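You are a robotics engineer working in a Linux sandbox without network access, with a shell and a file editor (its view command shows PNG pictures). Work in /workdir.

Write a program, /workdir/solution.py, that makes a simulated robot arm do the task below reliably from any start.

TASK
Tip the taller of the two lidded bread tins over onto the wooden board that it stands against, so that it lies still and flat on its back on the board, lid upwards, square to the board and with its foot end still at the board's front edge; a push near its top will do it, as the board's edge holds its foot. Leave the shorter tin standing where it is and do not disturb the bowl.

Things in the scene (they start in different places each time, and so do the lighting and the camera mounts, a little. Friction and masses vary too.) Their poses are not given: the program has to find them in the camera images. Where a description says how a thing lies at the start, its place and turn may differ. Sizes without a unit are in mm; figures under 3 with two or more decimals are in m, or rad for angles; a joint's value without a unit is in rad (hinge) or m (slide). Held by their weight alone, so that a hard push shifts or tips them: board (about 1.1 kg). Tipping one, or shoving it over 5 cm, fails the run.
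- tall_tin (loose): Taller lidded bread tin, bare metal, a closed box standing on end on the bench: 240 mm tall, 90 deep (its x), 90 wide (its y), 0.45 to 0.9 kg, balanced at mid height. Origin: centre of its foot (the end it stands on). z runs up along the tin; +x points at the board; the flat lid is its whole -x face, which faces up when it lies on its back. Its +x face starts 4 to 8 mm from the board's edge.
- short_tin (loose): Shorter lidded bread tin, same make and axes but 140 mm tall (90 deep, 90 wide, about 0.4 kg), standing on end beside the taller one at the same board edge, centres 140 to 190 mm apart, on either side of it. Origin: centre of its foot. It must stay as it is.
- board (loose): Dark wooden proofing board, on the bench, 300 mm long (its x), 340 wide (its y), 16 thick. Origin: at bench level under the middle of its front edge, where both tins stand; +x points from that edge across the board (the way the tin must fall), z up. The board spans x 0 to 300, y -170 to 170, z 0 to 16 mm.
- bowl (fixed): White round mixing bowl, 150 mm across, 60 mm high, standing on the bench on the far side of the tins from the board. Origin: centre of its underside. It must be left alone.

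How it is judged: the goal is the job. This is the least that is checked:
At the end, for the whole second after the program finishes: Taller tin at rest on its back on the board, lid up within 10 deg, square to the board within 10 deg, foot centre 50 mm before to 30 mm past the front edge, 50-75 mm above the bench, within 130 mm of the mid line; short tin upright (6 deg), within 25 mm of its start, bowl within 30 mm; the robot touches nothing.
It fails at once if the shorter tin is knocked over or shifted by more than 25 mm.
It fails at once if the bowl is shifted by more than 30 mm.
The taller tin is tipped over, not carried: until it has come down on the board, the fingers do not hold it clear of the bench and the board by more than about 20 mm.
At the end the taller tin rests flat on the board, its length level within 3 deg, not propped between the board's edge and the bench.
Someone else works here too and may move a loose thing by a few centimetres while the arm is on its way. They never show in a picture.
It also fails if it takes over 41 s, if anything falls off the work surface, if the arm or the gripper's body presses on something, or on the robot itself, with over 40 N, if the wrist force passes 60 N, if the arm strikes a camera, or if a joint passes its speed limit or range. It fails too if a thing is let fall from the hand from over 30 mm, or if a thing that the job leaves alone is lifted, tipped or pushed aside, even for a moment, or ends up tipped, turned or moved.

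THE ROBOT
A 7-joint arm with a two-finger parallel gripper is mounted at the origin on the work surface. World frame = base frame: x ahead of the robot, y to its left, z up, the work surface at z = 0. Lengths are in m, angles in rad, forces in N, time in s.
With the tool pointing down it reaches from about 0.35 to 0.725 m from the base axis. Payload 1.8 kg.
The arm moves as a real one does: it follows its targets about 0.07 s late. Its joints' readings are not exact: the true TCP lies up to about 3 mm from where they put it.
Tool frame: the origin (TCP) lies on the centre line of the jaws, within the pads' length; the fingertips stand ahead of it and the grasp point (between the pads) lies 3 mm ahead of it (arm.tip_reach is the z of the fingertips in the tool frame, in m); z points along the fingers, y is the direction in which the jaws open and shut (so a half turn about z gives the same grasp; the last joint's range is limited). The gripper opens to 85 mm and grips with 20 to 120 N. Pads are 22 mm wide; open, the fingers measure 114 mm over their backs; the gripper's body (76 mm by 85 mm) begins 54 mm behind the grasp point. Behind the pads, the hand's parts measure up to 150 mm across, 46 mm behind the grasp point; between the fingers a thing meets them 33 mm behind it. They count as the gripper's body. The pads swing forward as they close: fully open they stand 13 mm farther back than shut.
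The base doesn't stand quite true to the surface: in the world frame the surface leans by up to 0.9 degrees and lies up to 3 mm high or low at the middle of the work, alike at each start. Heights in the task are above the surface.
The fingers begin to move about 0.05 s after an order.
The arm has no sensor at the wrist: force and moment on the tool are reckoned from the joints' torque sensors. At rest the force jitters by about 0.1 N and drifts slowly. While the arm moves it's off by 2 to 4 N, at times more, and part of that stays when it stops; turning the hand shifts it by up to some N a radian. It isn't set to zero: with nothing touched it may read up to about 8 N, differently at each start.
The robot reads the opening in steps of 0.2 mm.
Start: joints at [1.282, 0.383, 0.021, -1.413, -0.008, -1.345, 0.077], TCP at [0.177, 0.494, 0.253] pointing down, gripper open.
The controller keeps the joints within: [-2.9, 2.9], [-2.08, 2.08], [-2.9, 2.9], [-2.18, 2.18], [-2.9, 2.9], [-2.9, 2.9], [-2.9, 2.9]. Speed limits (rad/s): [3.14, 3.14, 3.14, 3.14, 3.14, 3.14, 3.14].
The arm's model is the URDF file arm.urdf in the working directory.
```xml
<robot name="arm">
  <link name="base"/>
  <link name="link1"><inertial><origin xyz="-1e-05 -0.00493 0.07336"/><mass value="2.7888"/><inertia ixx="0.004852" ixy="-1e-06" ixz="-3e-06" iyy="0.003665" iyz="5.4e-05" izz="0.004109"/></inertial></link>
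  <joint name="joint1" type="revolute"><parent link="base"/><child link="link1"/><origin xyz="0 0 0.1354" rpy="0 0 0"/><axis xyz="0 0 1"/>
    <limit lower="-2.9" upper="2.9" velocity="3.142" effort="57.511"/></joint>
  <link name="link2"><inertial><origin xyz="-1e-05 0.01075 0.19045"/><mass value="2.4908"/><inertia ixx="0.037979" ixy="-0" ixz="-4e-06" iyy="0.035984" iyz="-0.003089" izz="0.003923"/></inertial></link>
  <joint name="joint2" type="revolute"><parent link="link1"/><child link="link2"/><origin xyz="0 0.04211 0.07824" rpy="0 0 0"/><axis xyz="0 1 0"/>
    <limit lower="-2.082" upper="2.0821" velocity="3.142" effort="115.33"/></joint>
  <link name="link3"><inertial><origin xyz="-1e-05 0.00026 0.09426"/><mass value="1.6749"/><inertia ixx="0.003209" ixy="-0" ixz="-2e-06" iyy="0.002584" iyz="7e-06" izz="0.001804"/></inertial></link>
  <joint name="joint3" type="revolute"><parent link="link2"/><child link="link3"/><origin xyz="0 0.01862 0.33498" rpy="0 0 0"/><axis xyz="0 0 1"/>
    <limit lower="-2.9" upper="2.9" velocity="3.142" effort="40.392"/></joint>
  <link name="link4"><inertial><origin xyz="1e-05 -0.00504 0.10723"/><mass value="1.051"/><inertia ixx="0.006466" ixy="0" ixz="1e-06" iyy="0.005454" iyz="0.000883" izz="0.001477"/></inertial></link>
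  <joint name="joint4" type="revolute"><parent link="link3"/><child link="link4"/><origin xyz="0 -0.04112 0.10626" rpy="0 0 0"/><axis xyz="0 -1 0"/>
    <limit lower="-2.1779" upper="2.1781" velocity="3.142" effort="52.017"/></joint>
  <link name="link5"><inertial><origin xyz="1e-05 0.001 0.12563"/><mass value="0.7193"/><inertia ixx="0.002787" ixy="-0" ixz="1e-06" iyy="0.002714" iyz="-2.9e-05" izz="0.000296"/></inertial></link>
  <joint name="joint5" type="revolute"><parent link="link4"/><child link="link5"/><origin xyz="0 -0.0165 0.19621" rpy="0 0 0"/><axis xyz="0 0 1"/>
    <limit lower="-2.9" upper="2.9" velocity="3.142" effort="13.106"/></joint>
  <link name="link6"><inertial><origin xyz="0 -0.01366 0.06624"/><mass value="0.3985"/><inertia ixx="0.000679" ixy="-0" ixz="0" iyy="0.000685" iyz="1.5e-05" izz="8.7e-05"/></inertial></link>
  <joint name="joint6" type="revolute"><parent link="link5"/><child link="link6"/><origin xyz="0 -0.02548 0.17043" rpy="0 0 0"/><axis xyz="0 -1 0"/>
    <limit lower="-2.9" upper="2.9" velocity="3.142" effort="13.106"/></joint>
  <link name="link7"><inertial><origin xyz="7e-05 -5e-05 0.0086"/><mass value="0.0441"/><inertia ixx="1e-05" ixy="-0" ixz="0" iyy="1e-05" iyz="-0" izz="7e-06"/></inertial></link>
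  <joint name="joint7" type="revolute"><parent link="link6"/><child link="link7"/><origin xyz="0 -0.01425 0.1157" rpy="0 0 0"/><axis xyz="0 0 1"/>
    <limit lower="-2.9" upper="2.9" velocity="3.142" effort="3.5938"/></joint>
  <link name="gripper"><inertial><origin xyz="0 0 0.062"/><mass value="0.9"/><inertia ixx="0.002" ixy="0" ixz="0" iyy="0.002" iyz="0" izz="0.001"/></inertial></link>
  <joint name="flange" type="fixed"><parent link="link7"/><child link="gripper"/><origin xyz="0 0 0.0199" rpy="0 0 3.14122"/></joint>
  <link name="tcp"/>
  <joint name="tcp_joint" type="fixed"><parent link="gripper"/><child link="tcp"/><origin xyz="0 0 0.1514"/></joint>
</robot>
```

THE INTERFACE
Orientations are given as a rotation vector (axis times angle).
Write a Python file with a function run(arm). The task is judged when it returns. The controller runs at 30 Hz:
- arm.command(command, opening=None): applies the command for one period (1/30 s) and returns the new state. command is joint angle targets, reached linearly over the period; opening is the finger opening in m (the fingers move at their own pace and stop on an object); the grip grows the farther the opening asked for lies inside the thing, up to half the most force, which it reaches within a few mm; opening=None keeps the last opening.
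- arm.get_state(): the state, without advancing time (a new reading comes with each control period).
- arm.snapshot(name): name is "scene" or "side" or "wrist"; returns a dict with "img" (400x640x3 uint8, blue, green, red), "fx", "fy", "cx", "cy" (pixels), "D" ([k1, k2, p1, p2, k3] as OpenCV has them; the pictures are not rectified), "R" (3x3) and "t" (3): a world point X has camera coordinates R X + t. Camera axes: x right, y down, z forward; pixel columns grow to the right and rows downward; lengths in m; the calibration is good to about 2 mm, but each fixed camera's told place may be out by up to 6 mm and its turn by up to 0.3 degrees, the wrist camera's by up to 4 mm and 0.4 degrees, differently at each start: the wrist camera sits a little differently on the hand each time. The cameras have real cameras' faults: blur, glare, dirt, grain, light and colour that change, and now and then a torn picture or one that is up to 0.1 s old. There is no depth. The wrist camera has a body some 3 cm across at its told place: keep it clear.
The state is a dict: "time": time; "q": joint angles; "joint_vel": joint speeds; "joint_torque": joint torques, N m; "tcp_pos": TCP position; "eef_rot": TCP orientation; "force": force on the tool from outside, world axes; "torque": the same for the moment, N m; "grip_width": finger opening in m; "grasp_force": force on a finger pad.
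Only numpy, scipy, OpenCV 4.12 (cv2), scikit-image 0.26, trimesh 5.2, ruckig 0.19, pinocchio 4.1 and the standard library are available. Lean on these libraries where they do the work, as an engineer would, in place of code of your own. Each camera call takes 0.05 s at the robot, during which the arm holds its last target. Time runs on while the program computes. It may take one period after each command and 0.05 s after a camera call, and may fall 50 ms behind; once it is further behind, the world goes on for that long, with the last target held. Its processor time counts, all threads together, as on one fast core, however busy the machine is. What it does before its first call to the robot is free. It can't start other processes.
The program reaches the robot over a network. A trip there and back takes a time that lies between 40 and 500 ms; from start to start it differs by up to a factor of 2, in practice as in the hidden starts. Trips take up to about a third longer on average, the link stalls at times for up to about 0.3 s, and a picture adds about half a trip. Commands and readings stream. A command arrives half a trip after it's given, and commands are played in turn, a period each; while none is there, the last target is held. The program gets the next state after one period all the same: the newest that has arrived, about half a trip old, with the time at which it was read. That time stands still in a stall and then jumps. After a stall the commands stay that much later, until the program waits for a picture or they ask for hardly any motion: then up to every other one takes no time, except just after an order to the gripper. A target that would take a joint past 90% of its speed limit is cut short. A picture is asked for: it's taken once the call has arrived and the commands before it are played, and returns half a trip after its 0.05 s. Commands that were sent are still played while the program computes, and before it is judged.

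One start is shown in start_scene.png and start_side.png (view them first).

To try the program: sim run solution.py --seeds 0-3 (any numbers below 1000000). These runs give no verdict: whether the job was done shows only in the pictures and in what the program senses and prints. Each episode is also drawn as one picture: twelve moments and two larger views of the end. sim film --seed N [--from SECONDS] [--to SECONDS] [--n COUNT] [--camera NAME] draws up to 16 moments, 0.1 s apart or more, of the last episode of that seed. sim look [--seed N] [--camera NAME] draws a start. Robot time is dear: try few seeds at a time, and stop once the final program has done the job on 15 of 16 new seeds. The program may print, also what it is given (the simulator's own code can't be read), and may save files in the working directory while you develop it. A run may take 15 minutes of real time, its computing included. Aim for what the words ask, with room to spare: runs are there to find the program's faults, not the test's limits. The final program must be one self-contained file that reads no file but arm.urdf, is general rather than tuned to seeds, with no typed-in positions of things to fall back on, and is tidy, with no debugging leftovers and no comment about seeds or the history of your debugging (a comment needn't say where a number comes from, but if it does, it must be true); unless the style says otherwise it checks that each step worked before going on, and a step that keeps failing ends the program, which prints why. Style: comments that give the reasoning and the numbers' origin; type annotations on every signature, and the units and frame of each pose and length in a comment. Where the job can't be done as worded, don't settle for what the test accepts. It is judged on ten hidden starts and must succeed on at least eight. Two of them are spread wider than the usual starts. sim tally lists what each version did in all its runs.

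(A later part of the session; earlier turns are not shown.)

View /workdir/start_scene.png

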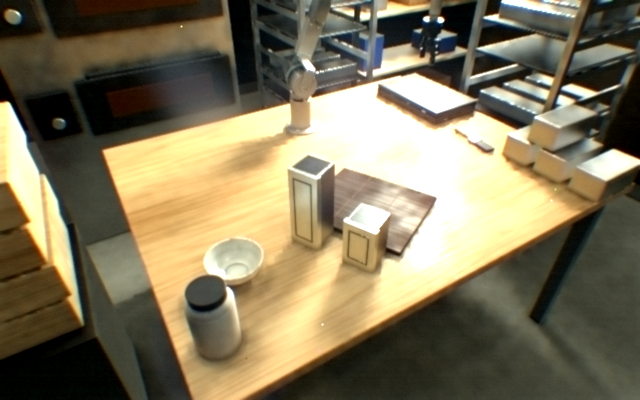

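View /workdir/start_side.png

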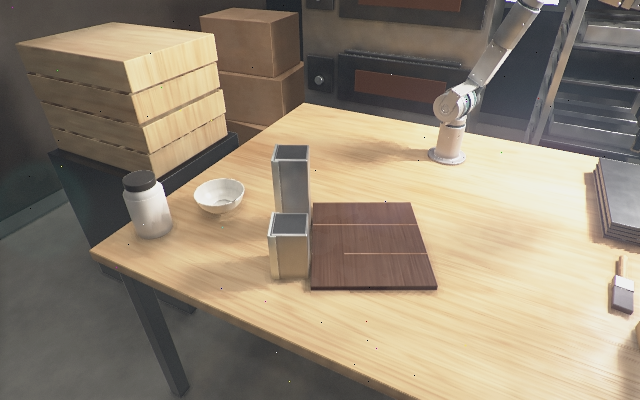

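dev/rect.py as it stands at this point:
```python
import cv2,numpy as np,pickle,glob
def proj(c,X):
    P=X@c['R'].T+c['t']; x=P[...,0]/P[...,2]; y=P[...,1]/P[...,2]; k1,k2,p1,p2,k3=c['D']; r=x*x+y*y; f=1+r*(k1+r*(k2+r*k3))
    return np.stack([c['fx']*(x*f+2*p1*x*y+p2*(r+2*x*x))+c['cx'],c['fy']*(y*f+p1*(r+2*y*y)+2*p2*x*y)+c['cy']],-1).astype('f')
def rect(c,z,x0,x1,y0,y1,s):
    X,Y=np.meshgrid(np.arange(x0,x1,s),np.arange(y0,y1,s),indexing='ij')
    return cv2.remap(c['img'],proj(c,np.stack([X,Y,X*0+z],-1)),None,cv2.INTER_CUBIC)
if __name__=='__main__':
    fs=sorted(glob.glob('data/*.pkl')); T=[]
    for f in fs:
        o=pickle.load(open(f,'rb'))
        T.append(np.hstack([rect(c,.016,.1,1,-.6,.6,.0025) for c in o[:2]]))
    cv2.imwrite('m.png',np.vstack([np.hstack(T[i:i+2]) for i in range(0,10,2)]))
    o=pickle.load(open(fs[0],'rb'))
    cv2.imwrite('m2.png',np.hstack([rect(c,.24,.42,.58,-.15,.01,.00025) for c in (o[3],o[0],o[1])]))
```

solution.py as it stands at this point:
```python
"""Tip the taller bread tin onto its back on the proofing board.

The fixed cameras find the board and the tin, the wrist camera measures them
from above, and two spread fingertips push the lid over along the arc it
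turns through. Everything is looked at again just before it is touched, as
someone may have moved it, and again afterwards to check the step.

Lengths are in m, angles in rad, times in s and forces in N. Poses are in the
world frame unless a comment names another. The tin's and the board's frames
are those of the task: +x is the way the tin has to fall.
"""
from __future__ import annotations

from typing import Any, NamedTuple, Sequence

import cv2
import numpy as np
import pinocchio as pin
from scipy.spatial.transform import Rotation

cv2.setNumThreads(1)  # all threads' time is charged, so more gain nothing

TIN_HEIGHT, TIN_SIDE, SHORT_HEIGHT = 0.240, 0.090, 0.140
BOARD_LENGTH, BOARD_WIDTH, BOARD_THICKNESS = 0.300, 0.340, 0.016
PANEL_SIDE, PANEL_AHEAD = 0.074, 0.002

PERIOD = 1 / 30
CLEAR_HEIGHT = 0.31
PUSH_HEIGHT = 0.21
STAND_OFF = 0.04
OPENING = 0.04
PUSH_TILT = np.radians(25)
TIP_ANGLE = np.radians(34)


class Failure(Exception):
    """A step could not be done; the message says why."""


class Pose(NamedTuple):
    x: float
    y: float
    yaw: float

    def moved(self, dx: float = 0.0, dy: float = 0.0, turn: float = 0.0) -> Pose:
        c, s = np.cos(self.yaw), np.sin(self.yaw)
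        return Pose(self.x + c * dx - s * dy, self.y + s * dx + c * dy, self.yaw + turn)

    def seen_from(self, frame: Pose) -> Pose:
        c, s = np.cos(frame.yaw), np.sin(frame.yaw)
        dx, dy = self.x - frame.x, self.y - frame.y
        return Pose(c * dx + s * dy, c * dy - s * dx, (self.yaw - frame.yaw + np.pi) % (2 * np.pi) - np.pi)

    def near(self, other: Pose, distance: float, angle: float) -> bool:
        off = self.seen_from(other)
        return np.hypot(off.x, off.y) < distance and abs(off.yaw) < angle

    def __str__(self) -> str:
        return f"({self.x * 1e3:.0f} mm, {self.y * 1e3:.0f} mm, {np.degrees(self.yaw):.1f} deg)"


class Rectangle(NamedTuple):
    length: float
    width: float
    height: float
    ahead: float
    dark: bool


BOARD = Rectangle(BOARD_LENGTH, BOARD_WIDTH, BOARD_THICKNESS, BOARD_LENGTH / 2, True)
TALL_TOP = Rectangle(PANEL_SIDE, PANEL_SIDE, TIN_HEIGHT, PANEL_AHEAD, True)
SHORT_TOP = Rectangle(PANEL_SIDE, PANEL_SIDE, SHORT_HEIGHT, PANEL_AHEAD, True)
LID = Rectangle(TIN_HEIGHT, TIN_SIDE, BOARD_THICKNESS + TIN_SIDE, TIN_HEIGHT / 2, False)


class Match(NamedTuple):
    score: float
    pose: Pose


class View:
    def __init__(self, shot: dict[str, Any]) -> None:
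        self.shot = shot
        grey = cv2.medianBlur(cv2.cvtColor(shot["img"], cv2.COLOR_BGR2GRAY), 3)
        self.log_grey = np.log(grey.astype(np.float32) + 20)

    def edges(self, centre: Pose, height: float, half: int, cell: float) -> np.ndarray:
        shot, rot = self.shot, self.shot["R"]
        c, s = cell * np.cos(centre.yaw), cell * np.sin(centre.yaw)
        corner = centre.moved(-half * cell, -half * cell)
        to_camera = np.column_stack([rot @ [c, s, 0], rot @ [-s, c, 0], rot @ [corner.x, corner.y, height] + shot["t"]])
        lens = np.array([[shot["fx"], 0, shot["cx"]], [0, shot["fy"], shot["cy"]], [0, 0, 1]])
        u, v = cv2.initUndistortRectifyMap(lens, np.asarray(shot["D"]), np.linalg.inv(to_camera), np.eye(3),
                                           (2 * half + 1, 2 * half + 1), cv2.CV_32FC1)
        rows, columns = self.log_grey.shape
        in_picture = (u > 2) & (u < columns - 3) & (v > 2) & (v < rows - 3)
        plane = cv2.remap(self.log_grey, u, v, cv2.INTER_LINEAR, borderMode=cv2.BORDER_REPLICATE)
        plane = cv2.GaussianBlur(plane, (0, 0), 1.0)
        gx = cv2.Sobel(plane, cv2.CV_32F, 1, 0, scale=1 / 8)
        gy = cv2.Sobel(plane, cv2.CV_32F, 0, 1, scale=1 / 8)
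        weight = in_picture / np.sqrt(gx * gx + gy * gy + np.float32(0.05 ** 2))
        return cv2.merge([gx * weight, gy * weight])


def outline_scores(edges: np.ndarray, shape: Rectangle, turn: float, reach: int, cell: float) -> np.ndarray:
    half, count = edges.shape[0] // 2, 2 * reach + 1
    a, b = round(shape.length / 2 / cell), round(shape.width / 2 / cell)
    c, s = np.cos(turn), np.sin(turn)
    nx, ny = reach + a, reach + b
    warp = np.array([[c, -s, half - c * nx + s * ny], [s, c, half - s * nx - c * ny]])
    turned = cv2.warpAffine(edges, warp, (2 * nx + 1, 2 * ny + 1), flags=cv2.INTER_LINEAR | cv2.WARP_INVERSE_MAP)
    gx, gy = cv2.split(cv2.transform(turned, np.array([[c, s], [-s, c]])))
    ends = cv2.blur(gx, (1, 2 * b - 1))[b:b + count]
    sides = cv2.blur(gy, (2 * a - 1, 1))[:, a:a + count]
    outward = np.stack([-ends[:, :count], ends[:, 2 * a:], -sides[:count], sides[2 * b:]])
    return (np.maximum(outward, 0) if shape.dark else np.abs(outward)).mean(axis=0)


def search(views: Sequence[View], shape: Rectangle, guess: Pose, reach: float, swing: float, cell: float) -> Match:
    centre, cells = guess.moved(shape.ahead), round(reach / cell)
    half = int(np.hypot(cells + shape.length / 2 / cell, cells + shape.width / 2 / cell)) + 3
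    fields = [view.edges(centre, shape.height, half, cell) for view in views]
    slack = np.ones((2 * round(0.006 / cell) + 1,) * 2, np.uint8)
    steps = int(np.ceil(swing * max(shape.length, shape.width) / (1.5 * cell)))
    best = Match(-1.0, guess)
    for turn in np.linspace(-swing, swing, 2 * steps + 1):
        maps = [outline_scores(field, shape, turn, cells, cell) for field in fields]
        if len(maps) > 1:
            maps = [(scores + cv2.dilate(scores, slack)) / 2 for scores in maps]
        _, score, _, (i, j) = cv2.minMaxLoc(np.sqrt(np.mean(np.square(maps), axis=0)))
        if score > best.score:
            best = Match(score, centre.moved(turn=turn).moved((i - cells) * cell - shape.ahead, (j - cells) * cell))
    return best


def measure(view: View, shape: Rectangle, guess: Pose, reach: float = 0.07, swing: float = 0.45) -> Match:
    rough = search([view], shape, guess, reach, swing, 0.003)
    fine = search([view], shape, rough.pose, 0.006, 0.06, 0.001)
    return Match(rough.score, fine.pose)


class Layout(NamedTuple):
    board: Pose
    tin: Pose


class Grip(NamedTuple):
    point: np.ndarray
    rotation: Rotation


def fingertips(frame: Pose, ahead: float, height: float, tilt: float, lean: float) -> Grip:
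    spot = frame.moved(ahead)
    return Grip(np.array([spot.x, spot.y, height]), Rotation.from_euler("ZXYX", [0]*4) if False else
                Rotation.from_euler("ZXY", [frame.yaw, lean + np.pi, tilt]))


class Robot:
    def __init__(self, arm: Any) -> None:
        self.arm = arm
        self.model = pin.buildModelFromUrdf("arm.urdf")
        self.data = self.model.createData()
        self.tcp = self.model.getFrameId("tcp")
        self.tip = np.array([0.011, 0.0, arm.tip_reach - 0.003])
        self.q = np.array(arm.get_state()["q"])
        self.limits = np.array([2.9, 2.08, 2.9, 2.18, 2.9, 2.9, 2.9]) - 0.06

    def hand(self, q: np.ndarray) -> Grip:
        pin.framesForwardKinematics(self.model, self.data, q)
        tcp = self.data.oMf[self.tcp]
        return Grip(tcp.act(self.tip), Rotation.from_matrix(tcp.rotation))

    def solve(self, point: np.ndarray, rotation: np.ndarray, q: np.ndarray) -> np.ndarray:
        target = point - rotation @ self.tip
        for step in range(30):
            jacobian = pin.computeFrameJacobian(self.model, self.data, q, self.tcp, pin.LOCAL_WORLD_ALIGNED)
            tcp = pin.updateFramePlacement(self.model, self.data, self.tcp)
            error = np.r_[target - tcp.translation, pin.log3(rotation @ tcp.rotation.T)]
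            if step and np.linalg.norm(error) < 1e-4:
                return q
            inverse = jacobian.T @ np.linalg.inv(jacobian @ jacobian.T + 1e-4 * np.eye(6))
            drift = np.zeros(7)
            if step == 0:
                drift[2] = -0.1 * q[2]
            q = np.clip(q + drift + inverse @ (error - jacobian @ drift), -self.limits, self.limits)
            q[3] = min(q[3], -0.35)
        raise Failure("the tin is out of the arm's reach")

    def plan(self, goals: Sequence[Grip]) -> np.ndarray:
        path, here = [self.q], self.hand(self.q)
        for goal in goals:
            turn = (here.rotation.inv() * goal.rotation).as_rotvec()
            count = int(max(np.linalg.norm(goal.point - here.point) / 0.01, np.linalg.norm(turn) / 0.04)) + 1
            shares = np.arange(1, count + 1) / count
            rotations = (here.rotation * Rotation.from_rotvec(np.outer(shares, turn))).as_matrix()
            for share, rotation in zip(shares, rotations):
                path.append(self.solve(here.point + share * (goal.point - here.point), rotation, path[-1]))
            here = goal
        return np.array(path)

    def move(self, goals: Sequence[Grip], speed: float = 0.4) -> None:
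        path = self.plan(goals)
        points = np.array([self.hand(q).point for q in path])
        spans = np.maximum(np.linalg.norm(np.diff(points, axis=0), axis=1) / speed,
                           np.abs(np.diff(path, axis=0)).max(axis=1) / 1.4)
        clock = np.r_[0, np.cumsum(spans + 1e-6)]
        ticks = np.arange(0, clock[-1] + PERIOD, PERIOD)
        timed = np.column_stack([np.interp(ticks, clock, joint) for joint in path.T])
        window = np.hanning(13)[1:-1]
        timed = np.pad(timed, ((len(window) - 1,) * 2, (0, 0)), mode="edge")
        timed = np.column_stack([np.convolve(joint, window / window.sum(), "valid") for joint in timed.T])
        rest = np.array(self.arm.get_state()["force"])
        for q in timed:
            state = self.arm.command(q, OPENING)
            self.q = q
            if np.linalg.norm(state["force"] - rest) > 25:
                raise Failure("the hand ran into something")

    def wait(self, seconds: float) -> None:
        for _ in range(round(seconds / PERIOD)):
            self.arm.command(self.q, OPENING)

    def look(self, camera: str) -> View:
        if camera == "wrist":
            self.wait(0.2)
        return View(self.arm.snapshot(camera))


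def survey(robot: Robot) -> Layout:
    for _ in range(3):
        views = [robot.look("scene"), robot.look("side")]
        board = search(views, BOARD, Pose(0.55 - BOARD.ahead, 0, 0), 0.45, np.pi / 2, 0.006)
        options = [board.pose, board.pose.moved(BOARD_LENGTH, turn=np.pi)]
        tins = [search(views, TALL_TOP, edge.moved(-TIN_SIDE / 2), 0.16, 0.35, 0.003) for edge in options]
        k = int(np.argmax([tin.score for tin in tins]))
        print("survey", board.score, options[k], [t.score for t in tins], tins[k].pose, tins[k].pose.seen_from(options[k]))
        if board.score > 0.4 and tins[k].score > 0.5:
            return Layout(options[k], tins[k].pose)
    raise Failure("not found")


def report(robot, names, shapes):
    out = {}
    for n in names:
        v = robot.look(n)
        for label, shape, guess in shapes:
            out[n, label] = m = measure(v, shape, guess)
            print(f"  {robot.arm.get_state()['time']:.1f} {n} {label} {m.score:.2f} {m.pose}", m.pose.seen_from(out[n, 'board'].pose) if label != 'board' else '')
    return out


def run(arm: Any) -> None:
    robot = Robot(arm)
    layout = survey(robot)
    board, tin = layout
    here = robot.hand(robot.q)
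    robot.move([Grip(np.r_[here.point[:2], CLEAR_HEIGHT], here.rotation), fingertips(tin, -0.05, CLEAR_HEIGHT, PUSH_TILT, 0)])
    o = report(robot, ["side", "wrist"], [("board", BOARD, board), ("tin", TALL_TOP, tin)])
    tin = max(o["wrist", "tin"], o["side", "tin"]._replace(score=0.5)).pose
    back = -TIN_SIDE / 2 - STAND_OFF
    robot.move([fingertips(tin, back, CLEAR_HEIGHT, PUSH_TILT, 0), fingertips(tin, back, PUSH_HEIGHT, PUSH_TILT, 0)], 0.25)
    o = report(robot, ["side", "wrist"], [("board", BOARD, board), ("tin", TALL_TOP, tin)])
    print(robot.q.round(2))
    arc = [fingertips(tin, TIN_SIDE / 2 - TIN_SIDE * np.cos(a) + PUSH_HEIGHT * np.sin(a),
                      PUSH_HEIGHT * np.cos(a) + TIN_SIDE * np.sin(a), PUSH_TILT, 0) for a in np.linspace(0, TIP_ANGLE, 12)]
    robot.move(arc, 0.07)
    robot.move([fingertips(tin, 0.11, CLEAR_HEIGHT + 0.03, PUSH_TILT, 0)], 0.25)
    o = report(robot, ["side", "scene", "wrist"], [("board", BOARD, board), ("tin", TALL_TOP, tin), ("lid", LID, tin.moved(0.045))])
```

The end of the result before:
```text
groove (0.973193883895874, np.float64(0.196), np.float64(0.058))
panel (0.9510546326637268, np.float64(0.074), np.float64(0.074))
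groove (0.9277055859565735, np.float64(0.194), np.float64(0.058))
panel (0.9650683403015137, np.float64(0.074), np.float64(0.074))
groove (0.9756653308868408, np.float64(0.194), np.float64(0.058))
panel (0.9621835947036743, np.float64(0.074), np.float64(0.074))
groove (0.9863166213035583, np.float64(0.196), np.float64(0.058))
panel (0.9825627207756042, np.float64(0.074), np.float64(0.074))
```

```bash
cd /workdir; cat > solution.py <<'E'
"""Tip the taller bread tin onto its back on the proofing board.

1. The fixed cameras find the board and the tin; the wrist camera measures the
   tin from above.
2. If the tin does not stand close and square to the board (someone may have
   moved either), a low push slides it there.
3. After a last look, two spread fingertips push the lid near its top, along
   the arc it turns through, until the tin falls over the board's edge.
4. The foot slips back some 3 cm as the tin falls, so the lying tin is measured
   and nudged until it lies square, with its foot at the board's front edge.

Lengths are in m, angles in rad, times in s and forces in N. Poses are in the
world frame unless a comment names another. The board's frame is the task's.
A standing tin's pose is its foot's centre with +x towards the board; a lying
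tin's is its foot's centre with +x along its length.
"""
from __future__ import annotations

from typing import Any, NamedTuple, Sequence

import cv2
import numpy as np
import pinocchio as pin
from scipy.spatial.transform import Rotation

cv2.setNumThreads(1)  # every thread's time is charged, so more would gain nothing

# Sizes given by the task, m.
TIN_HEIGHT, TIN_SIDE = 0.240, 0.090
BOARD_LENGTH, BOARD_WIDTH, BOARD_THICKNESS = 0.300, 0.340, 0.016
PAD_WIDTH = 0.022

# Fingertip heights above the bench, m.
CLEAR_HEIGHT = 0.31   # 7 cm over the standing tin
TIP_HEIGHT = 0.21     # the lid reaches 3 cm higher, so the fingers stay on it
SLIDE_HEIGHT = 0.055  # a push slides rather than tips while friction < 45 / 55
NUDGE_HEIGHT = 0.088  # 18 mm below the lying lid; the knuckles pass over the short tin

# The hand's forward tilt, rad. Its body and camera stay behind the fingertips.
TIP_TILT = np.radians(25)    # also points the wrist camera nearly straight down
SLIDE_TILT = np.radians(45)  # the camera is then 3 cm from the lid, which rises beside it

OPENING = 0.04  # m; two contacts hold the tin square and leave 2 cm for aiming error
TIP_ANGLE = np.radians(34)  # on the board's edge the tin balances at atan(45 / 104) = 23 deg

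# How a standing tin may differ from "against the board" and still be tipped.
MAX_GAP, MAX_STANDING_SKEW = 0.016, np.radians(5)  # m, rad; 4 to 8 mm is normal, seen to 5 mm
# How the lying tin may differ from the goal: well inside the task's limits.
MAX_FOOT_ERROR, MAX_SIDEWAYS, MAX_LYING_SKEW = 0.012, 0.115, np.radians(4)  # m, m, rad

PERIOD = 1 / 30  # s
LAST_START = 33.0  # s; a push begun by then is over and checked within the 41 s allowed


class Failure(Exception):
    """A step could not be done; the message says why."""


class OutOfReach(Failure):
    """No joint path follows the motion asked for."""


class Pose(NamedTuple):
    """A frame on the bench: origin in m, heading of its x axis in rad."""

    x: float
    y: float
    yaw: float

    def moved(self, dx: float = 0.0, dy: float = 0.0, turn: float = 0.0) -> Pose:
        """This frame shifted along its own axes (m) and then turned (rad)."""
        c, s = np.cos(self.yaw), np.sin(self.yaw)
        return Pose(self.x + c * dx - s * dy, self.y + s * dx + c * dy, self.yaw + turn)

    def seen_from(self, frame: Pose) -> Pose:
        """This pose in the coordinates of `frame`."""
        c, s = np.cos(frame.yaw), np.sin(frame.yaw)
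        dx, dy = self.x - frame.x, self.y - frame.y
        return Pose(c * dx + s * dy, c * dy - s * dx, (self.yaw - frame.yaw + np.pi) % (2 * np.pi) - np.pi)

    def near(self, other: Pose, distance: float, angle: float) -> bool:
        """Whether `other` is within `distance` (m) and `angle` (rad)."""
        off = self.seen_from(other)
        return bool(np.hypot(off.x, off.y) < distance and abs(off.yaw) < angle)

    def __str__(self) -> str:
        return f"({self.x * 1e3:.0f} mm, {self.y * 1e3:.0f} mm, {np.degrees(self.yaw):.1f} deg)"


# ---------------------------------------------------------------- seeing
# Everything needed shows as a level rectangle of known size and height that is
# darker than its surround. A picture is redrawn as seen from straight above at
# that height, and the outline is slid and turned over it.

class Rectangle(NamedTuple):
    """A level rectangle on a thing, in that thing's frame; all in m."""

    length: float  # along x
    width: float   # along y
    height: float  # above the bench
    ahead: float   # x of its centre


BOARD = Rectangle(BOARD_LENGTH, BOARD_WIDTH, BOARD_THICKNESS, BOARD_LENGTH / 2)
# Measured in wrist pictures: the dark panel inside the rim of the tin's top end,
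# and the outside of the groove round the lid, which shows only if the lid is up.
TIN_TOP = Rectangle(0.074, 0.074, TIN_HEIGHT, 0.002)
LID_GROOVE = Rectangle(0.195, 0.058, BOARD_THICKNESS + TIN_SIDE, TIN_HEIGHT / 2)

# Least scores accepted. In trial pictures the tin's marks scored about 0.9 and
# the board, whose front edge the tins hide in part, 0.55 to 0.8.
TIN_SCORE, BOARD_SCORE = 0.7, 0.4


class Match(NamedTuple):
    score: float  # share of the outline that lies on edges, 0 to 1
    pose: Pose    # of the thing, world frame


class View:
    """One picture with its calibration."""

    def __init__(self, shot: dict[str, Any]) -> None:
        self.shot = shot
        # The median removes hot pixels. The logarithm makes contrast independent
        # of the light, and its offset keeps the grain in dark parts from growing.
        grey = cv2.medianBlur(cv2.cvtColor(shot["img"], cv2.COLOR_BGR2GRAY), 3)
        self.log_grey = np.log(grey.astype(np.float32) + 20)

    def edges(self, centre: Pose, height: float, half: int, cell: float) -> np.ndarray:
        """Edge directions (dark to light) on the level plane at `height` (m).

        The grid has the axes of `centre` and reaches `half` cells of `cell` (m)
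        each way. Clear edges have length 1, so glare counts no more than they do.
        """
        shot, rot = self.shot, self.shot["R"]
        c, s = cell * np.cos(centre.yaw), cell * np.sin(centre.yaw)
        corner = centre.moved(-half * cell, -half * cell)
        grid_to_camera = np.column_stack(
            [rot @ [c, s, 0], rot @ [-s, c, 0], rot @ [corner.x, corner.y, height] + shot["t"]])
        lens = np.array([[shot["fx"], 0, shot["cx"]], [0, shot["fy"], shot["cy"]], [0, 0, 1]])
        u, v = cv2.initUndistortRectifyMap(lens, np.asarray(shot["D"]), np.linalg.inv(grid_to_camera),
                                           np.eye(3), (2 * half + 1, 2 * half + 1), cv2.CV_32FC1)
        rows, columns = self.log_grey.shape
        in_picture = (u > 2) & (u < columns - 3) & (v > 2) & (v < rows - 3)
        plane = cv2.remap(self.log_grey, u, v, cv2.INTER_LINEAR, borderMode=cv2.BORDER_REPLICATE)
        plane = cv2.GaussianBlur(plane, (0, 0), 1.0)
        gx = cv2.Sobel(plane, cv2.CV_32F, 1, 0, scale=1 / 8)
        gy = cv2.Sobel(plane, cv2.CV_32F, 0, 1, scale=1 / 8)
        # Changes under 5 % a cell, such as wood grain, fade out.
        weight = in_picture / np.sqrt(gx * gx + gy * gy + np.float32(0.05 ** 2))
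        return cv2.merge([gx * weight, gy * weight])


def outline_scores(edges: np.ndarray, shape: Rectangle, turn: float, reach: int, cell: float) -> np.ndarray:
    """Scores of `shape`, turned by `turn` (rad), at each shift of up to `reach` cells of `cell` (m)."""
    half, count = edges.shape[0] // 2, 2 * reach + 1
    a, b = round(shape.length / 2 / cell), round(shape.width / 2 / cell)
    c, s = np.cos(turn), np.sin(turn)
    nx, ny = reach + a, reach + b
    warp = np.array([[c, -s, half - c * nx + s * ny], [s, c, half - s * nx - c * ny]])
    turned = cv2.warpAffine(edges, warp, (2 * nx + 1, 2 * ny + 1), flags=cv2.INTER_LINEAR | cv2.WARP_INVERSE_MAP)
    gx, gy = cv2.split(cv2.transform(turned, np.array([[c, s], [-s, c]])))
    # With the grid along the rectangle, a box filter averages a whole side at once.
    ends = cv2.blur(gx, (1, 2 * b - 1))[b:b + count]
    sides = cv2.blur(gy, (2 * a - 1, 1))[:, a:a + count]
    outward = np.stack([-ends[:, :count], ends[:, 2 * a:], -sides[:count], sides[2 * b:]])
    return np.maximum(outward, 0).mean(axis=0)


def search(views: Sequence[View], shape: Rectangle, guess: Pose, reach: float, swing: float, cell: float) -> Match:
    """The best pose within `reach` (m) and `swing` (rad) of `guess`, on a grid of `cell` (m)."""
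    centre, cells = guess.moved(shape.ahead), round(reach / cell)
    half = int(np.hypot(cells + shape.length / 2 / cell, cells + shape.width / 2 / cell)) + 3
    fields = [view.edges(centre, shape.height, half, cell) for view in views]
    slack = np.ones((2 * round(0.006 / cell) + 1,) * 2, np.uint8)  # a camera may be 6 mm out
    steps = int(np.ceil(swing * max(shape.length, shape.width) / (1.5 * cell)))  # under a cell at the corners
    best = Match(-1.0, guess)
    for turn in np.linspace(-swing, swing, 2 * steps + 1):
        maps = [outline_scores(field, shape, turn, cells, cell) for field in fields]
        if len(maps) > 1:
            maps = [(scores + cv2.dilate(scores, slack)) / 2 for scores in maps]
        # The root mean square lets one clear view carry another that is dazzled.
        _, score, _, (i, j) = cv2.minMaxLoc(np.sqrt(np.mean(np.square(maps), axis=0)))
        if score > best.score:
            found = centre.moved(turn=turn).moved((i - cells) * cell - shape.ahead, (j - cells) * cell)
            best = Match(score, found)
    return best


def measure(view: View, shape: Rectangle, guess: Pose, reach: float, swing: float, cell: float) -> Match:
    """Search one view, then refine the pose on a 1 mm grid. Units as in `search`."""
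    rough = search([view], shape, guess, reach, swing, cell)
    return Match(rough.score, search([view], shape, rough.pose, 0.005, 0.05, 0.001).pose)


class Layout(NamedTuple):
    """World poses of the board and the tall tin, as one camera has them."""

    board: Pose
    tin: Pose

    @property
    def place(self) -> Pose:
        """The tin in the board's frame; most of the camera's own error cancels."""
        return self.tin.seen_from(self.board)

    def matches(self, other: Layout) -> bool:
        """Whether nothing has moved by more than 1 cm, or turned beyond the fit's noise (rad)."""
        return self.tin.near(other.tin, 0.01, 0.1) and self.board.near(other.board, 0.01, 0.05)


def track(view: View, before: Layout) -> Layout | None:
    """The board and the standing tin in a fixed camera, up to 7 cm from where they were."""
    board = measure(view, BOARD, before.board, 0.07, 0.35, 0.003)
    tin = measure(view, TIN_TOP, before.tin, 0.07, 0.45, 0.003)
    return Layout(board.pose, tin.pose) if board.score > BOARD_SCORE and tin.score > TIN_SCORE else None


# ---------------------------------------------------------------- moving

class Hand(NamedTuple):
    """A pose of the hand in the world frame."""

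    point: np.ndarray   # midway between the fingertips, m
    rotation: Rotation  # of the tool frame


class Robot:
    """Straight-line motion of the fingertips, and pictures."""

    JOINT_LIMITS = np.array([2.9, 2.08, 2.9, 2.18, 2.9, 2.9, 2.9]) - 0.06  # rad, with a margin
    JOINT_SPEED = 1.4  # rad/s, under half the limit
    BUMP_FORCE = 25.0  # N; the pushes need under 10, and 40 on the body fails the job

    def __init__(self, arm: Any) -> None:
        self.arm = arm
        self.model = pin.buildModelFromUrdf("arm.urdf")
        self.data = self.model.createData()
        self.tcp = self.model.getFrameId("tcp")
        # Tool frame, m; half open, the pads stand about 3 mm farther back than shut.
        self.tip = np.array([0.0, 0.0, arm.tip_reach - 0.003])
        self.q = np.array(arm.get_state()["q"])  # the last joint target, rad

    def hand(self, q: np.ndarray) -> Hand:
        """The hand's pose at joint angles `q` (rad)."""
        pin.framesForwardKinematics(self.model, self.data, q)
        tcp = self.data.oMf[self.tcp]
        return Hand(tcp.act(self.tip), Rotation.from_matrix(tcp.rotation))

    def solve(self, point: np.ndarray, rotation: np.ndarray, q: np.ndarray) -> np.ndarray:
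        """Joint angles near `q` (rad) for a fingertip point (m) and tool rotation matrix, world frame."""
        target = point - rotation @ self.tip
        # The spare freedom eases joint 3 towards zero, which keeps the elbow up.
        drift = np.array([0, 0, -0.1 * q[2], 0, 0, 0, 0])
        for step in range(30):
            jacobian = pin.computeFrameJacobian(self.model, self.data, q, self.tcp, pin.LOCAL_WORLD_ALIGNED)
            tcp = pin.updateFramePlacement(self.model, self.data, self.tcp)
            error = np.r_[target - tcp.translation, pin.log3(rotation @ tcp.rotation.T)]
            if step and np.linalg.norm(error) < 1e-4:
                return q
            change = jacobian.T @ np.linalg.solve(jacobian @ jacobian.T + 1e-4 * np.eye(6), error - jacobian @ drift)
            q = np.clip(q + drift + change, -self.JOINT_LIMITS, self.JOINT_LIMITS)
            q[3] = min(q[3], -0.35)  # a straight elbow is singular
            drift = np.zeros(7)
        raise OutOfReach("the arm cannot follow the path")

    def plan(self, goals: Sequence[Hand]) -> np.ndarray:
        """Joint angles (rad) every 1 cm or 0.04 rad along straight lines through `goals`."""
        path, here = [self.q], self.hand(self.q)
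        for goal in goals:
            shift, turn = goal.point - here.point, (here.rotation.inv() * goal.rotation).as_rotvec()
            count = int(max(np.linalg.norm(shift) / 0.01, np.linalg.norm(turn) / 0.04)) + 1
            shares = np.arange(1, count + 1) / count
            rotations = (here.rotation * Rotation.from_rotvec(np.outer(shares, turn))).as_matrix()
            for share, rotation in zip(shares, rotations):
                path.append(self.solve(here.point + share * shift, rotation, path[-1]))
            here = goal
        return np.array(path)

    def route(self, frame: Pose, points: Sequence[tuple[float, float]], tilt: float) -> list[Hand]:
        """Hand poses that the arm can follow in turn from where it is.

        `points` are (x, z) of the pads' leading edge in `frame`, m. The jaws open
        along the frame's y and the fingers tilt towards its +x by `tilt` (rad).
        A tilted hand may also lean sideways to gain reach, which keeps both
        fingertips on a face; an upright one may make a half turn.
        """
        if tilt:
            grips = [(0.0, lean) for lean in np.radians([0, 12, -12, 24, -24])]
        else:
            grips = [(0.0, 0.0), (np.pi, 0.0)]
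        spots = [[*frame.moved(x - PAD_WIDTH / 2 * np.cos(tilt))[:2], z] for x, z in points]
        for half_turn, lean in grips:
            rotation = Rotation.from_euler("ZXY", [frame.yaw + half_turn, np.pi + lean, tilt])
            hands = [Hand(np.array(spot), rotation) for spot in spots]
            try:
                self.plan(hands)
            except OutOfReach:
                continue
            return hands
        raise OutOfReach(f"the tin at {frame} is out of the arm's reach")

    def move(self, goals: Sequence[Hand], speed: float) -> None:
        """Go through `goals` at up to `speed` (m/s); on a bump, go back and fail."""
        path = self.plan(goals)
        points = np.array([self.hand(q).point for q in path])
        spans = np.maximum(np.linalg.norm(np.diff(points, axis=0), axis=1) / speed,
                           np.abs(np.diff(path, axis=0)).max(axis=1) / self.JOINT_SPEED)
        clock = np.r_[0, np.cumsum(spans + 1e-6)]
        ticks = np.arange(0, clock[-1] + PERIOD, PERIOD)
        # A 0.4 s window smooths the start, the stop and the corners.
        window = np.hanning(13)[1:-1]
        targets = np.column_stack([
            np.convolve(np.pad(np.interp(ticks, clock, joint), len(window) - 1, "edge"), window / window.sum(), "valid")
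            for joint in path.T])
        resting_force = np.array(self.arm.get_state()["force"])
        for done, q in enumerate(targets):
            state = self.arm.command(q, OPENING)
            if np.linalg.norm(state["force"] - resting_force) > self.BUMP_FORCE:
                for earlier in targets[done::-1]:
                    self.arm.command(earlier, OPENING)
                raise Failure("the hand ran into something and was drawn back")
        self.q = targets[-1]

    def rise(self) -> None:
        """Lift the hand straight up until it is clear of everything."""
        here = self.hand(self.q)
        if here.point[2] < CLEAR_HEIGHT - 0.005:
            self.move([Hand(np.r_[here.point[:2], CLEAR_HEIGHT], here.rotation)], 0.3)

    def look(self, camera: str) -> View:
        """Take a picture. The arm lags by 0.07 s and a picture may be 0.1 s old, so the wrist rests first."""
        if camera == "wrist":
            for _ in range(round(0.25 / PERIOD)):
                self.arm.command(self.q, OPENING)
        return View(self.arm.snapshot(camera))

    def check_time(self, step: str) -> None:
        """Fail rather than begin a step that would overrun."""
        if self.arm.get_state()["time"] > LAST_START:
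            raise Failure(f"no time is left to {step}")


# ---------------------------------------------------------------- the job

def survey(robot: Robot) -> tuple[str, Layout]:
    """Find the board and the standing tin, and name a fixed camera that sees both well."""
    # The search covers all the bench that the arm can work on, at every heading.
    workspace = Pose(0.55 - BOARD.ahead, 0.0, 0.0)
    for _ in range(3):
        # The side camera comes first: it looks along the board's edge, so it sees the gap best.
        views = {camera: robot.look(camera) for camera in ("side", "scene")}
        both = list(views.values())
        outline = search(both, BOARD, workspace, 0.45, np.pi / 2, 0.006).pose
        # Of the two long edges, the front one has the tin. Only the tall tin's top
        # has the right size, and the same place in both views, at its height.
        tin, board = max((search(both, TIN_TOP, edge.moved(-TIN_SIDE / 2, along), 0.06, 0.35, 0.003), edge)
                         for edge in (outline, outline.moved(BOARD_LENGTH, turn=np.pi))
                         for along in (-0.11, 0.0, 0.11))
        for camera, view in views.items():
            layout = track(view, Layout(board, tin.pose))
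            if layout and layout.tin.near(tin.pose, 0.03, 0.2):
                return camera, layout
    raise Failure("the cameras show no tall tin standing at the board")


def watch(robot: Robot, camera: str, before: Layout) -> tuple[str, Layout]:
    """Look again with the same fixed camera; if it has lost the things, survey afresh."""
    for _ in range(2):  # a picture may be torn
        layout = track(robot.look(camera), before)
        if layout:
            return camera, layout
    robot.rise()
    return survey(robot)


def aim(robot: Robot, rough: Pose) -> Pose:
    """The standing tin's pose from the wrist camera above it; `rough` is a fixed camera's."""
    for _ in range(2):
        tin = measure(robot.look("wrist"), TIN_TOP, rough, 0.03, 0.15, 0.0015)
        if tin.score > TIN_SCORE:
            return tin.pose
    # Glare can hide the top. The fixed camera is good to 2 cm, which the fingers allow.
    print("The wrist camera cannot make out the tin's top; aiming by the fixed camera.")
    return rough


def slide_to_board(robot: Robot, tin: Pose, place: Pose) -> None:
    """Push the standing tin up to the board's edge, which squares it. `place` is `tin` in the board's frame."""
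    frame = tin.moved(turn=-place.yaw)  # at the tin, square to the board
    start = -TIN_SIDE / 2 * (1 + abs(np.sin(place.yaw))) - 0.025  # m, behind its rearmost corner
    end = -place.x - TIN_SIDE - 0.002  # m, the lid's x with 2 mm left at the board
    above, behind, pushed, back, clear = robot.route(
        frame, [(start, CLEAR_HEIGHT), (start, SLIDE_HEIGHT), (end, SLIDE_HEIGHT),
                (end - 0.03, SLIDE_HEIGHT), (end - 0.03, CLEAR_HEIGHT)], SLIDE_TILT)
    robot.move([above, behind], 0.3)
    robot.move([pushed], 0.05)
    robot.move([back, clear], 0.3)


def tipping_route(robot: Robot, tin: Pose) -> list[Hand]:
    """Above the stand-off, the stand-off 4 cm behind the lid, then the push."""
    stand_off = -TIN_SIDE / 2 - 0.04
    # The touched point of the lid circles the foot's front edge. Following it
    # keeps the pads from rubbing, which would press the foot down or drag it.
    arc = [(TIN_SIDE / 2 - TIN_SIDE * np.cos(angle) + TIP_HEIGHT * np.sin(angle),
            TIP_HEIGHT * np.cos(angle) + TIN_SIDE * np.sin(angle)) for angle in np.linspace(0, TIP_ANGLE, 12)]
    return robot.route(tin, [(stand_off, CLEAR_HEIGHT), (stand_off, TIP_HEIGHT), *arc], TIP_TILT)


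def inspect(robot: Robot, expected: Layout) -> Layout | None:
    """The board and the lying tin from above; None if no lid faces up near where it is `expected`."""
    # From here (m, in the tin's frame) the whole lid shows between the fingers. The
    # second place moves the glare and the hand's shadow.
    for viewpoint in ((0.11, 0.33), (0.07, 0.35)):
        robot.move(robot.route(expected.tin, [viewpoint], TIP_TILT), 0.3)
        view = robot.look("wrist")
        board = measure(view, BOARD, expected.board, 0.04, 0.15, 0.003)
        tin = measure(view, LID_GROOVE, expected.tin, 0.06, 0.35, 0.0015)
        if board.score > BOARD_SCORE and tin.score > TIN_SCORE:
            return Layout(board.pose, tin.pose)
    return None


def tip_over(robot: Robot) -> Layout:
    """Get the tin onto its back on the board, and return how it lies."""
    camera, seen = survey(robot)
    for _ in range(6):
        robot.check_time("tip the tin")
        robot.rise()
        robot.move(robot.route(seen.tin, [(-0.04, CLEAR_HEIGHT)], TIP_TILT), 0.4)
        before, (camera, seen) = seen, watch(robot, camera, seen)
        if not seen.tin.near(before.tin, 0.015, 0.15):
            print("The tin is not where it was; following it.")
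            continue

        tin = aim(robot, seen.tin)
        # The wrist camera has the tin's turn best, but the tin hides the board's edge from it.
        place = seen.place._replace(yaw=tin.seen_from(seen.board).yaw)
        if -place.x - TIN_SIDE / 2 > MAX_GAP or abs(place.yaw) > MAX_STANDING_SKEW:
            print(f"The tin stands at {place} from the board; sliding it up to the edge.")
            slide_to_board(robot, tin, place)
            camera, seen = watch(robot, camera, seen._replace(tin=seen.board.moved(-TIN_SIDE / 2, place.y)))
            continue

        above, behind, *push = tipping_route(robot, tin)
        robot.move([above, behind], 0.25)
        before, (camera, seen) = seen, watch(robot, camera, seen)
        if not seen.matches(before) or robot.hand(robot.q).point[2] > TIP_HEIGHT + 0.01:
            print("Something has changed since the tin was measured; measuring again.")
            continue
        robot.move(push, 0.07)  # slowly, so that the tin falls by its weight alone

        lying = inspect(robot, Layout(seen.board, tin.moved(0.02)))  # its foot lands about 2 cm on
        if lying:
            return lying
        print("The tin is not lying on the board; looking for it again.")
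        camera, seen = survey(robot)
    raise Failure("the tin could not be tipped over in six tries")


def correction(lying: Layout) -> tuple[Pose, float] | None:
    """The next push on the lying tin, or None if it lies well.

    Returns the place to touch (world frame, +x the way to push) and how far to push, m.
    """
    place = lying.place
    if abs(place.yaw) > MAX_LYING_SKEW:
        # Pushed 8 cm beyond its middle, the tin turns about a point some 12 cm from the fingers.
        side = np.sign(place.yaw)
        return lying.tin.moved(0.2, side * TIN_SIDE / 2, -place.yaw - side * np.pi / 2), 0.12 * abs(place.yaw)
    if abs(place.y) > MAX_SIDEWAYS:
        side = np.sign(place.y)
        touch = lying.tin.moved(TIN_HEIGHT / 2, side * TIN_SIDE / 2, -place.yaw - side * np.pi / 2)
        return touch, abs(place.y) - MAX_SIDEWAYS + 0.015
    if place.x < -MAX_FOOT_ERROR:
        # The short tin stands towards the mid line: keep 8 mm farther from it.
        return lying.tin.moved(0.0, 0.008 * np.sign(place.y), -place.yaw), -place.x
    if place.x > MAX_FOOT_ERROR:
        return lying.tin.moved(TIN_HEIGHT, 0.0, np.pi - place.yaw), place.x
    return None


def put_straight(robot: Robot, lying: Layout) -> Layout:
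    """Nudge the lying tin until it is square, on the board and with its foot at the edge."""
    nudges = 0
    while push := correction(lying):
        nudges += 1
        if nudges > 4:
            raise Failure(f"after four nudges the tin still lies at {lying.place} from the board")
        robot.check_time(f"nudge the tin, which lies at {lying.place} from the board")
        print(f"The tin lies at {lying.place} from the board; nudging it.")
        touch, distance = push
        start, over = -0.025, 0.18  # m: behind the face, and above the short tin's 0.14
        above, behind, pushed, back, clear = robot.route(
            touch, [(start, over), (start, NUDGE_HEIGHT), (distance, NUDGE_HEIGHT),
                    (distance - 0.02, NUDGE_HEIGHT), (distance - 0.02, over)], 0.0)
        robot.move([above, behind], 0.3)
        robot.move([pushed], 0.05)
        robot.move([back, clear], 0.2)
        after = inspect(robot, lying)
        if after is None:
            raise Failure("the tin's lid is not to be seen on the board after a nudge")
        lying = after
    return lying


def run(arm: Any) -> None:
    """Do the job, and print how it ended."""
    robot = Robot(arm)
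    try:
        lying = put_straight(robot, tip_over(robot))
    except Failure as why:
        print(f"Stopped: {why}.")
    else:
        print(f"Done: the tin lies lid up with its foot at {lying.place} in the board's frame.")
E
cat > dev/t4.py <<'E'
import sys; sys.path.insert(0,'.')
import solution as S
from solution import *
import pickle,glob,time
Q0=np.array([1.282,0.383,0.021,-1.413,-0.008,-1.345,0.077])
class A:
    tip_reach=.022
    def __init__(s,o=None): s.o=o; s.n=0; s.q=Q0; s.v=0
    def get_state(s): return dict(q=Q0,force=np.zeros(3),time=0)
    def command(s,q,o): s.n+=1; s.v=max(s.v,abs(q-s.q).max()*30); s.q=q; return s.get_state()
    def snapshot(s,n): return [c for c in s.o if c['name']==n][0]
if __name__=='__main__':
  for f in sorted(glob.glob('data/*.pkl')):
    o=pickle.load(open(f,'rb')); t=time.process_time(); cam,l=survey(Robot(A(o))); t=time.process_time()-t
    print(cam,l.board,l.place,'%.2f'%t,end=' ')
    if 'data/r' in f:
        w=[View(c) for c in o if c['name']=='wrist']
        a=measure(w[0],TIN_TOP,l.tin,.03,.15,.0015);t=time.process_time(); b=measure(w[-1],BOARD,l.board,.04,.15,.003); g=measure(w[-1],LID_GROOVE,a.pose.moved(.02),.06,.35,.0015)
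        print('%.2f %.2f %.2f'%(a.score,b.score,g.score),a.pose.seen_from(l.tin),g.pose.seen_from(b.pose),'%.2f'%(time.process_time()-t),'false %.2f'%measure(w[0],LID_GROOVE,a.pose.moved(.02),.06,.35,.0015).score,end='')
    print()
E
python3 dev/t4.py
cat > dev/t5.py <<'E'
import sys; sys.path.insert(0,'dev')
from t4 import *
def trial(tin,slide,side):
    a=A(); r=Robot(a); st='h'
    try:
        r.rise(); r.move(r.route(tin,[(-.04,CLEAR_HEIGHT)],TIP_TILT),.4)
        if slide:
            st='s'; slide_to_board(r,tin,Pose(-.08,0,0)); r.move(r.route(tin,[(-.04,CLEAR_HEIGHT)],TIP_TILT),.4)
        st='t'; h=tipping_route(r,tin); r.move(h[:2],.25); r.move(h[2:],.07)
        st='i'; l=tin.moved(.02); r.move(r.route(l,[(.11,.33)],TIP_TILT),.3)
        st='n'; touch=[l,l.moved(.2,.045,-np.pi/2),l.moved(.2,-.045,np.pi/2),l.moved(.24,0,np.pi)][side]
        r.move(r.route(touch,[(-.025,.18),(-.025,.088),(.03,.088),(.01,.18)],0),.3)
        st='j'; r.move(r.route(l,[(.11,.33)],TIP_TILT),.3)
    except Failure: return st
    return '.' if a.v<2 else 'V'
for slide,side in((0,0),(1,0),(0,1),(0,2)):
  print('slide',slide,'side',side)
  for yaw in(45,65,90,115,135):
    print(yaw,' | '.join(''.join(trial(Pose(x,y,np.radians(yaw)),slide,side) for x in(.32,.37,.45,.55,.62,.66,.70,.74)) for y in(-.28,-.15,0,.2)))
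E
time python3 dev/t5.py
```

```text
side (609 mm, -84 mm, 68.0 deg) (-56 mm, 101 mm, 1.0 deg) 0.29 
side (580 mm, 34 mm, 114.5 deg) (-48 mm, 82 mm, -0.5 deg) 0.17 0.80 0.74 0.97 (-3 mm, 3 mm, 0.0 deg) (-33 mm, 73 mm, -0.5 deg) 0.06 false 0.37
side (609 mm, -84 mm, 68.0 deg) (-56 mm, 101 mm, 1.0 deg) 0.18 0.95 0.75 0.85 (-1 mm, -3 mm, 0.0 deg) (-30 mm, 94 mm, -0.3 deg) 0.05 false 0.38
side (595 mm, 62 mm, 71.2 deg) (-51 mm, 93 mm, -0.7 deg) 0.17 0.91 0.68 0.97 (5 mm, 2 mm, 0.0 deg) (-32 mm, 83 mm, -0.0 deg) 0.05 false 0.51
side (482 mm, 82 mm, 81.0 deg) (-53 mm, -73 mm, 1.0 deg) 0.17 0.95 0.72 0.89 (7 mm, -4 mm, -2.5 deg) (-35 mm, -90 mm, 0.4 deg) 0.05 false 0.46
side (503 mm, -27 mm, 96.0 deg) (-46 mm, 85 mm, -1.5 deg) 0.17 0.97 0.70 0.88 (-4 mm, 2 mm, 0.0 deg) (-27 mm, 74 mm, -0.2 deg) 0.05 false 0.47
side (630 mm, -142 mm, 72.0 deg) (-51 mm, 89 mm, -1.9 deg) 0.18 0.95 0.78 0.96 (-16 mm, 13 mm, 0.0 deg) (-37 mm, 85 mm, -0.1 deg) 0.05 false 0.39
side (565 mm, 167 mm, 78.0 deg) (-51 mm, 93 mm, 1.9 deg) 0.17 0.96 0.72 0.81 (1 mm, -4 mm, 0.0 deg) (-40 mm, 85 mm, -0.3 deg) 0.05 false 0.39
side (573 mm, -24 mm, 85.8 deg) (-50 mm, -67 mm, -0.7 deg) 0.16 0.98 0.61 0.86 (-6 mm, -1 mm, 0.0 deg) (-39 mm, -82 mm, -0.0 deg) 0.05 false 0.42
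side (580 mm, 34 mm, 114.5 deg) (-48 mm, 82 mm, -0.5 deg) 0.16 
side (630 mm, -142 mm, 72.0 deg) (-51 mm, 89 mm, -1.9 deg) 0.17 
side (503 mm, -27 mm, 96.0 deg) (-46 mm, 85 mm, -1.5 deg) 0.17 
side (595 mm, 62 mm, 71.2 deg) (-51 mm, 93 mm, -0.7 deg) 0.17 
side (565 mm, 167 mm, 78.0 deg) (-51 mm, 93 mm, 1.9 deg) 0.17 
side (482 mm, 82 mm, 81.0 deg) (-53 mm, -73 mm, 1.0 deg) 0.17 
side (573 mm, -24 mm, 85.8 deg) (-50 mm, -67 mm, -0.7 deg) 0.17 
side (505 mm, -21 mm, 106.5 deg) (-49 mm, -69 mm, 0.3 deg) 0.17 
side (502 mm, -137 mm, 106.5 deg) (-48 mm, -60 mm, 0.0 deg) 0.16 
slide 0 side 0
45 ......nn | n......n | n......n | t......i
65 ......nn | n......n | n....... | .......n
90 ....thhh | n......t | n....... | .......n
115 ..thhhhh | n...thhh | nn....th | .......t
135 tthhhhhh | n..thhhh | nn..thhh | .....thh
slide 1 side 0
45 s.....nn | s......n | ss.....n | sss....i
65 s.....ns | s......n | n....... | ss.....n
90 ....shhh | n.....ss | n....... | .......n
115 .sshhhhh | n..sshhh | nn...ssh | ......ss
135 sshhhhhh | n.sshhhh | nn.sshhh | ....sshh
slide 0 side 1
45 .....nnn | n....nnn | n...nnnn | t..nnnni
65 n.....nn | n.....nn | ......nn | ....nnnn
90 nn..thhh | nn.....t | nn...... | ......nn
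115 nnthhhhh | nnn.thhh | nnn...th | .......t
135 tthhhhhh | nnnthhhh | nnnnthhh | nn...thh
slide 0 side 2
45 n..nnnnn | n..nnnnn | n..nnnnn | t..nnnni
65 ....nnnn | n...nnnn | ....nnnn | ...nnnnn
90 n...thhh | n.....nt | .....nnn | ...nnnnn
115 nnthhhhh | nn..thhh | n.....th | .....nnt
135 tthhhhhh | nnnthhhh | nnn.thhh | .....thh

real	0m22.400s
user	0m22.955s
sys	0m0.040s
```

```bash
cd /workdir; python3 - <<'E'
s=open('solution.py').read()
def rep(a,b,n=1):
    global s
    assert s.count(a)==n,(a,s.count(a)); s=s.replace(a,b)
rep('''# The hand's forward tilt, rad. Its body and camera stay behind the fingertips.
TIP_TILT = np.radians(25)    # also points the wrist camera nearly straight down
SLIDE_TILT = np.radians(45)  # the camera is then 3 cm from the lid, which rises beside it
''','''# Attitudes of the hand for each kind of push, best first; the later ones gain reach.
# Each is (turn, lean, tilt) in rad, from fingers down and jaws across the push. Tilt
# points the fingers forward, which keeps the hand's body and camera back. Lean is
# about the line of the push, so both fingertips still meet an upright face.
# A tilt of 25 deg also points the wrist camera nearly straight down.
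TIP_ATTITUDES = np.radians([(0, lean, tilt) for lean in (0, 12, -12, 24, -24) for tilt in (25, 8)])
# At a tilt of 40 deg the camera is still over 2 cm from the lid, which rises beside it.
SLIDE_ATTITUDES = np.radians([(0, lean, tilt) for lean in (0, 12, -12, 24, -24) for tilt in (45, 40)])
# More than 12 deg would bring a knuckle down beside the short tin.
NUDGE_ATTITUDES = np.radians([(turn, lean, tilt) for lean, tilt in ((0, 0), (0, 12), (0, -12), (12, 0), (-12, 0))
                              for turn in (0, 180)])
''')
rep('''    point: np.ndarray   # midway between the fingertips, m
    rotation: Rotation  # of the tool frame
''','''    point: np.ndarray   # midway between the fingertips, m
    angles: np.ndarray  # heading of the camera's side, lean and tilt, rad

    def unwound(self) -> np.ndarray:
        """The angles, with the heading within a half turn of straight out from the base.

        That is about the last joint's range, so turning between two such headings never crosses its stop.
        """
        outward = np.arctan2(self.point[1], self.point[0])
        return np.r_[outward + wrap(self.angles[0] - outward), self.angles[1:]]
''')
rep('''class Pose(NamedTuple):
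''','''def wrap(angle: float) -> float:
    """The same direction as `angle`, between -pi and pi (rad)."""
    return (angle + np.pi) % (2 * np.pi) - np.pi


class Pose(NamedTuple):
''')
rep("(self.yaw - frame.yaw + np.pi) % (2 * np.pi) - np.pi)","wrap(self.yaw - frame.yaw))")
rep('''    BUMP_FORCE =''','''    DOWN = np.diag([1.0, -1.0, -1.0])  # the tool's rotation when all the hand's angles are zero
    BUMP_FORCE =''')
rep('''        return Hand(tcp.act(self.tip), Rotation.from_matrix(tcp.rotation))
''','''        heading, lean, pitch = Rotation.from_matrix(tcp.rotation @ self.DOWN).as_euler("ZXY")
        return Hand(tcp.act(self.tip), np.array([heading, lean, -pitch]))
''')
rep('''(here.rotation.inv() * goal.rotation).as_rotvec()''','goal.unwound() - here.unwound()')
rep('''            rotations = (here.rotation * Rotation.from_rotvec(np.outer(shares, turn))).as_matrix()
''','''            angles = (here.unwound() + np.outer(shares, turn)) * [1, 1, -1]  # tilt is a negative pitch
            rotations = Rotation.from_euler("ZXY", angles).as_matrix() @ self.DOWN
''')
a=s.index("    def route("); b=s.index("            try:\n                self.plan(hands)")
s=s[:a]+'''    def route(self, frame: Pose, points: Sequence[tuple[float, float]], attitudes: np.ndarray) -> list[Hand]:
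        """Hand poses at `points`, in the first of `attitudes` (rad) that lets the arm follow them all.

        `points` are (x, z) of the pads' leading edge in `frame`, m.
        """
        for turn, lean, tilt in attitudes:
            hands = [Hand(np.array([*frame.moved(x - PAD_WIDTH / 2 * np.cos(tilt))[:2], z]),
                          np.array([frame.yaw + turn, lean, tilt])) for x, z in points]
'''+s[b:]
rep("here.rotation)], 0.3)","here.angles)], 0.3)")
s=s.replace("TIP_TILT","TIP_ATTITUDES").replace("SLIDE_TILT","SLIDE_ATTITUDES")
rep("over)], 0.0)","over)], NUDGE_ATTITUDES)")
rep("rough, 0.03, 0.15","rough, 0.035, 0.15")
open('solution.py','w').write(s)
E
sed -i 's/TIP_TILT/TIP_ATTITUDES/g; s/.18)\],0)/.18)],NUDGE_ATTITUDES)/' dev/t5.py; time python3 dev/t5.py
```

```text
slide 0 side 0
45 ........ | ........ | ........ | .......i
65 ........ | ........ | ........ | ........
90 ......th | ........ | ........ | ........
115 ....thhh | ......th | n......t | ........
135 ...thhhh | ....thhh | n.....th | ......th
slide 1 side 0
45 s....... | s....... | ss...... | sss....i
65 s....... | ........ | ........ | ss......
90 ....sssh | ......ss | ........ | ........
115 ..ssshhh | ...ssssh | n....sss | ......ss
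135 sssshhhh | ..ssshhh | n..ssssh | ....sssh
slide 0 side 1
45 ......nn | ......nn | .....nnn | ....nnni
65 j....... | ........ | .......n | .....nnn
90 nn....th | nn...... | ........ | .......n
115 nn..thhh | nnn...th | nn.....t | ........
135 nn.thhhh | nnn.thhh | nnn...th | ......th
slide 0 side 2
45 j...nnnn | ....nnnn | ....nnnn | ...nnnni
65 .....nnn | .....nnn | ....nnnn | ...nnnnn
90 ......th | .......n | ......nn | ....nnnn
115 n...thhh | n.....th | .......t | .......n
135 nn.thhhh | nn..thhh | nn....th | ......th

real	0m39.067s
user	0m39.155s
sys	0m0.125s
```

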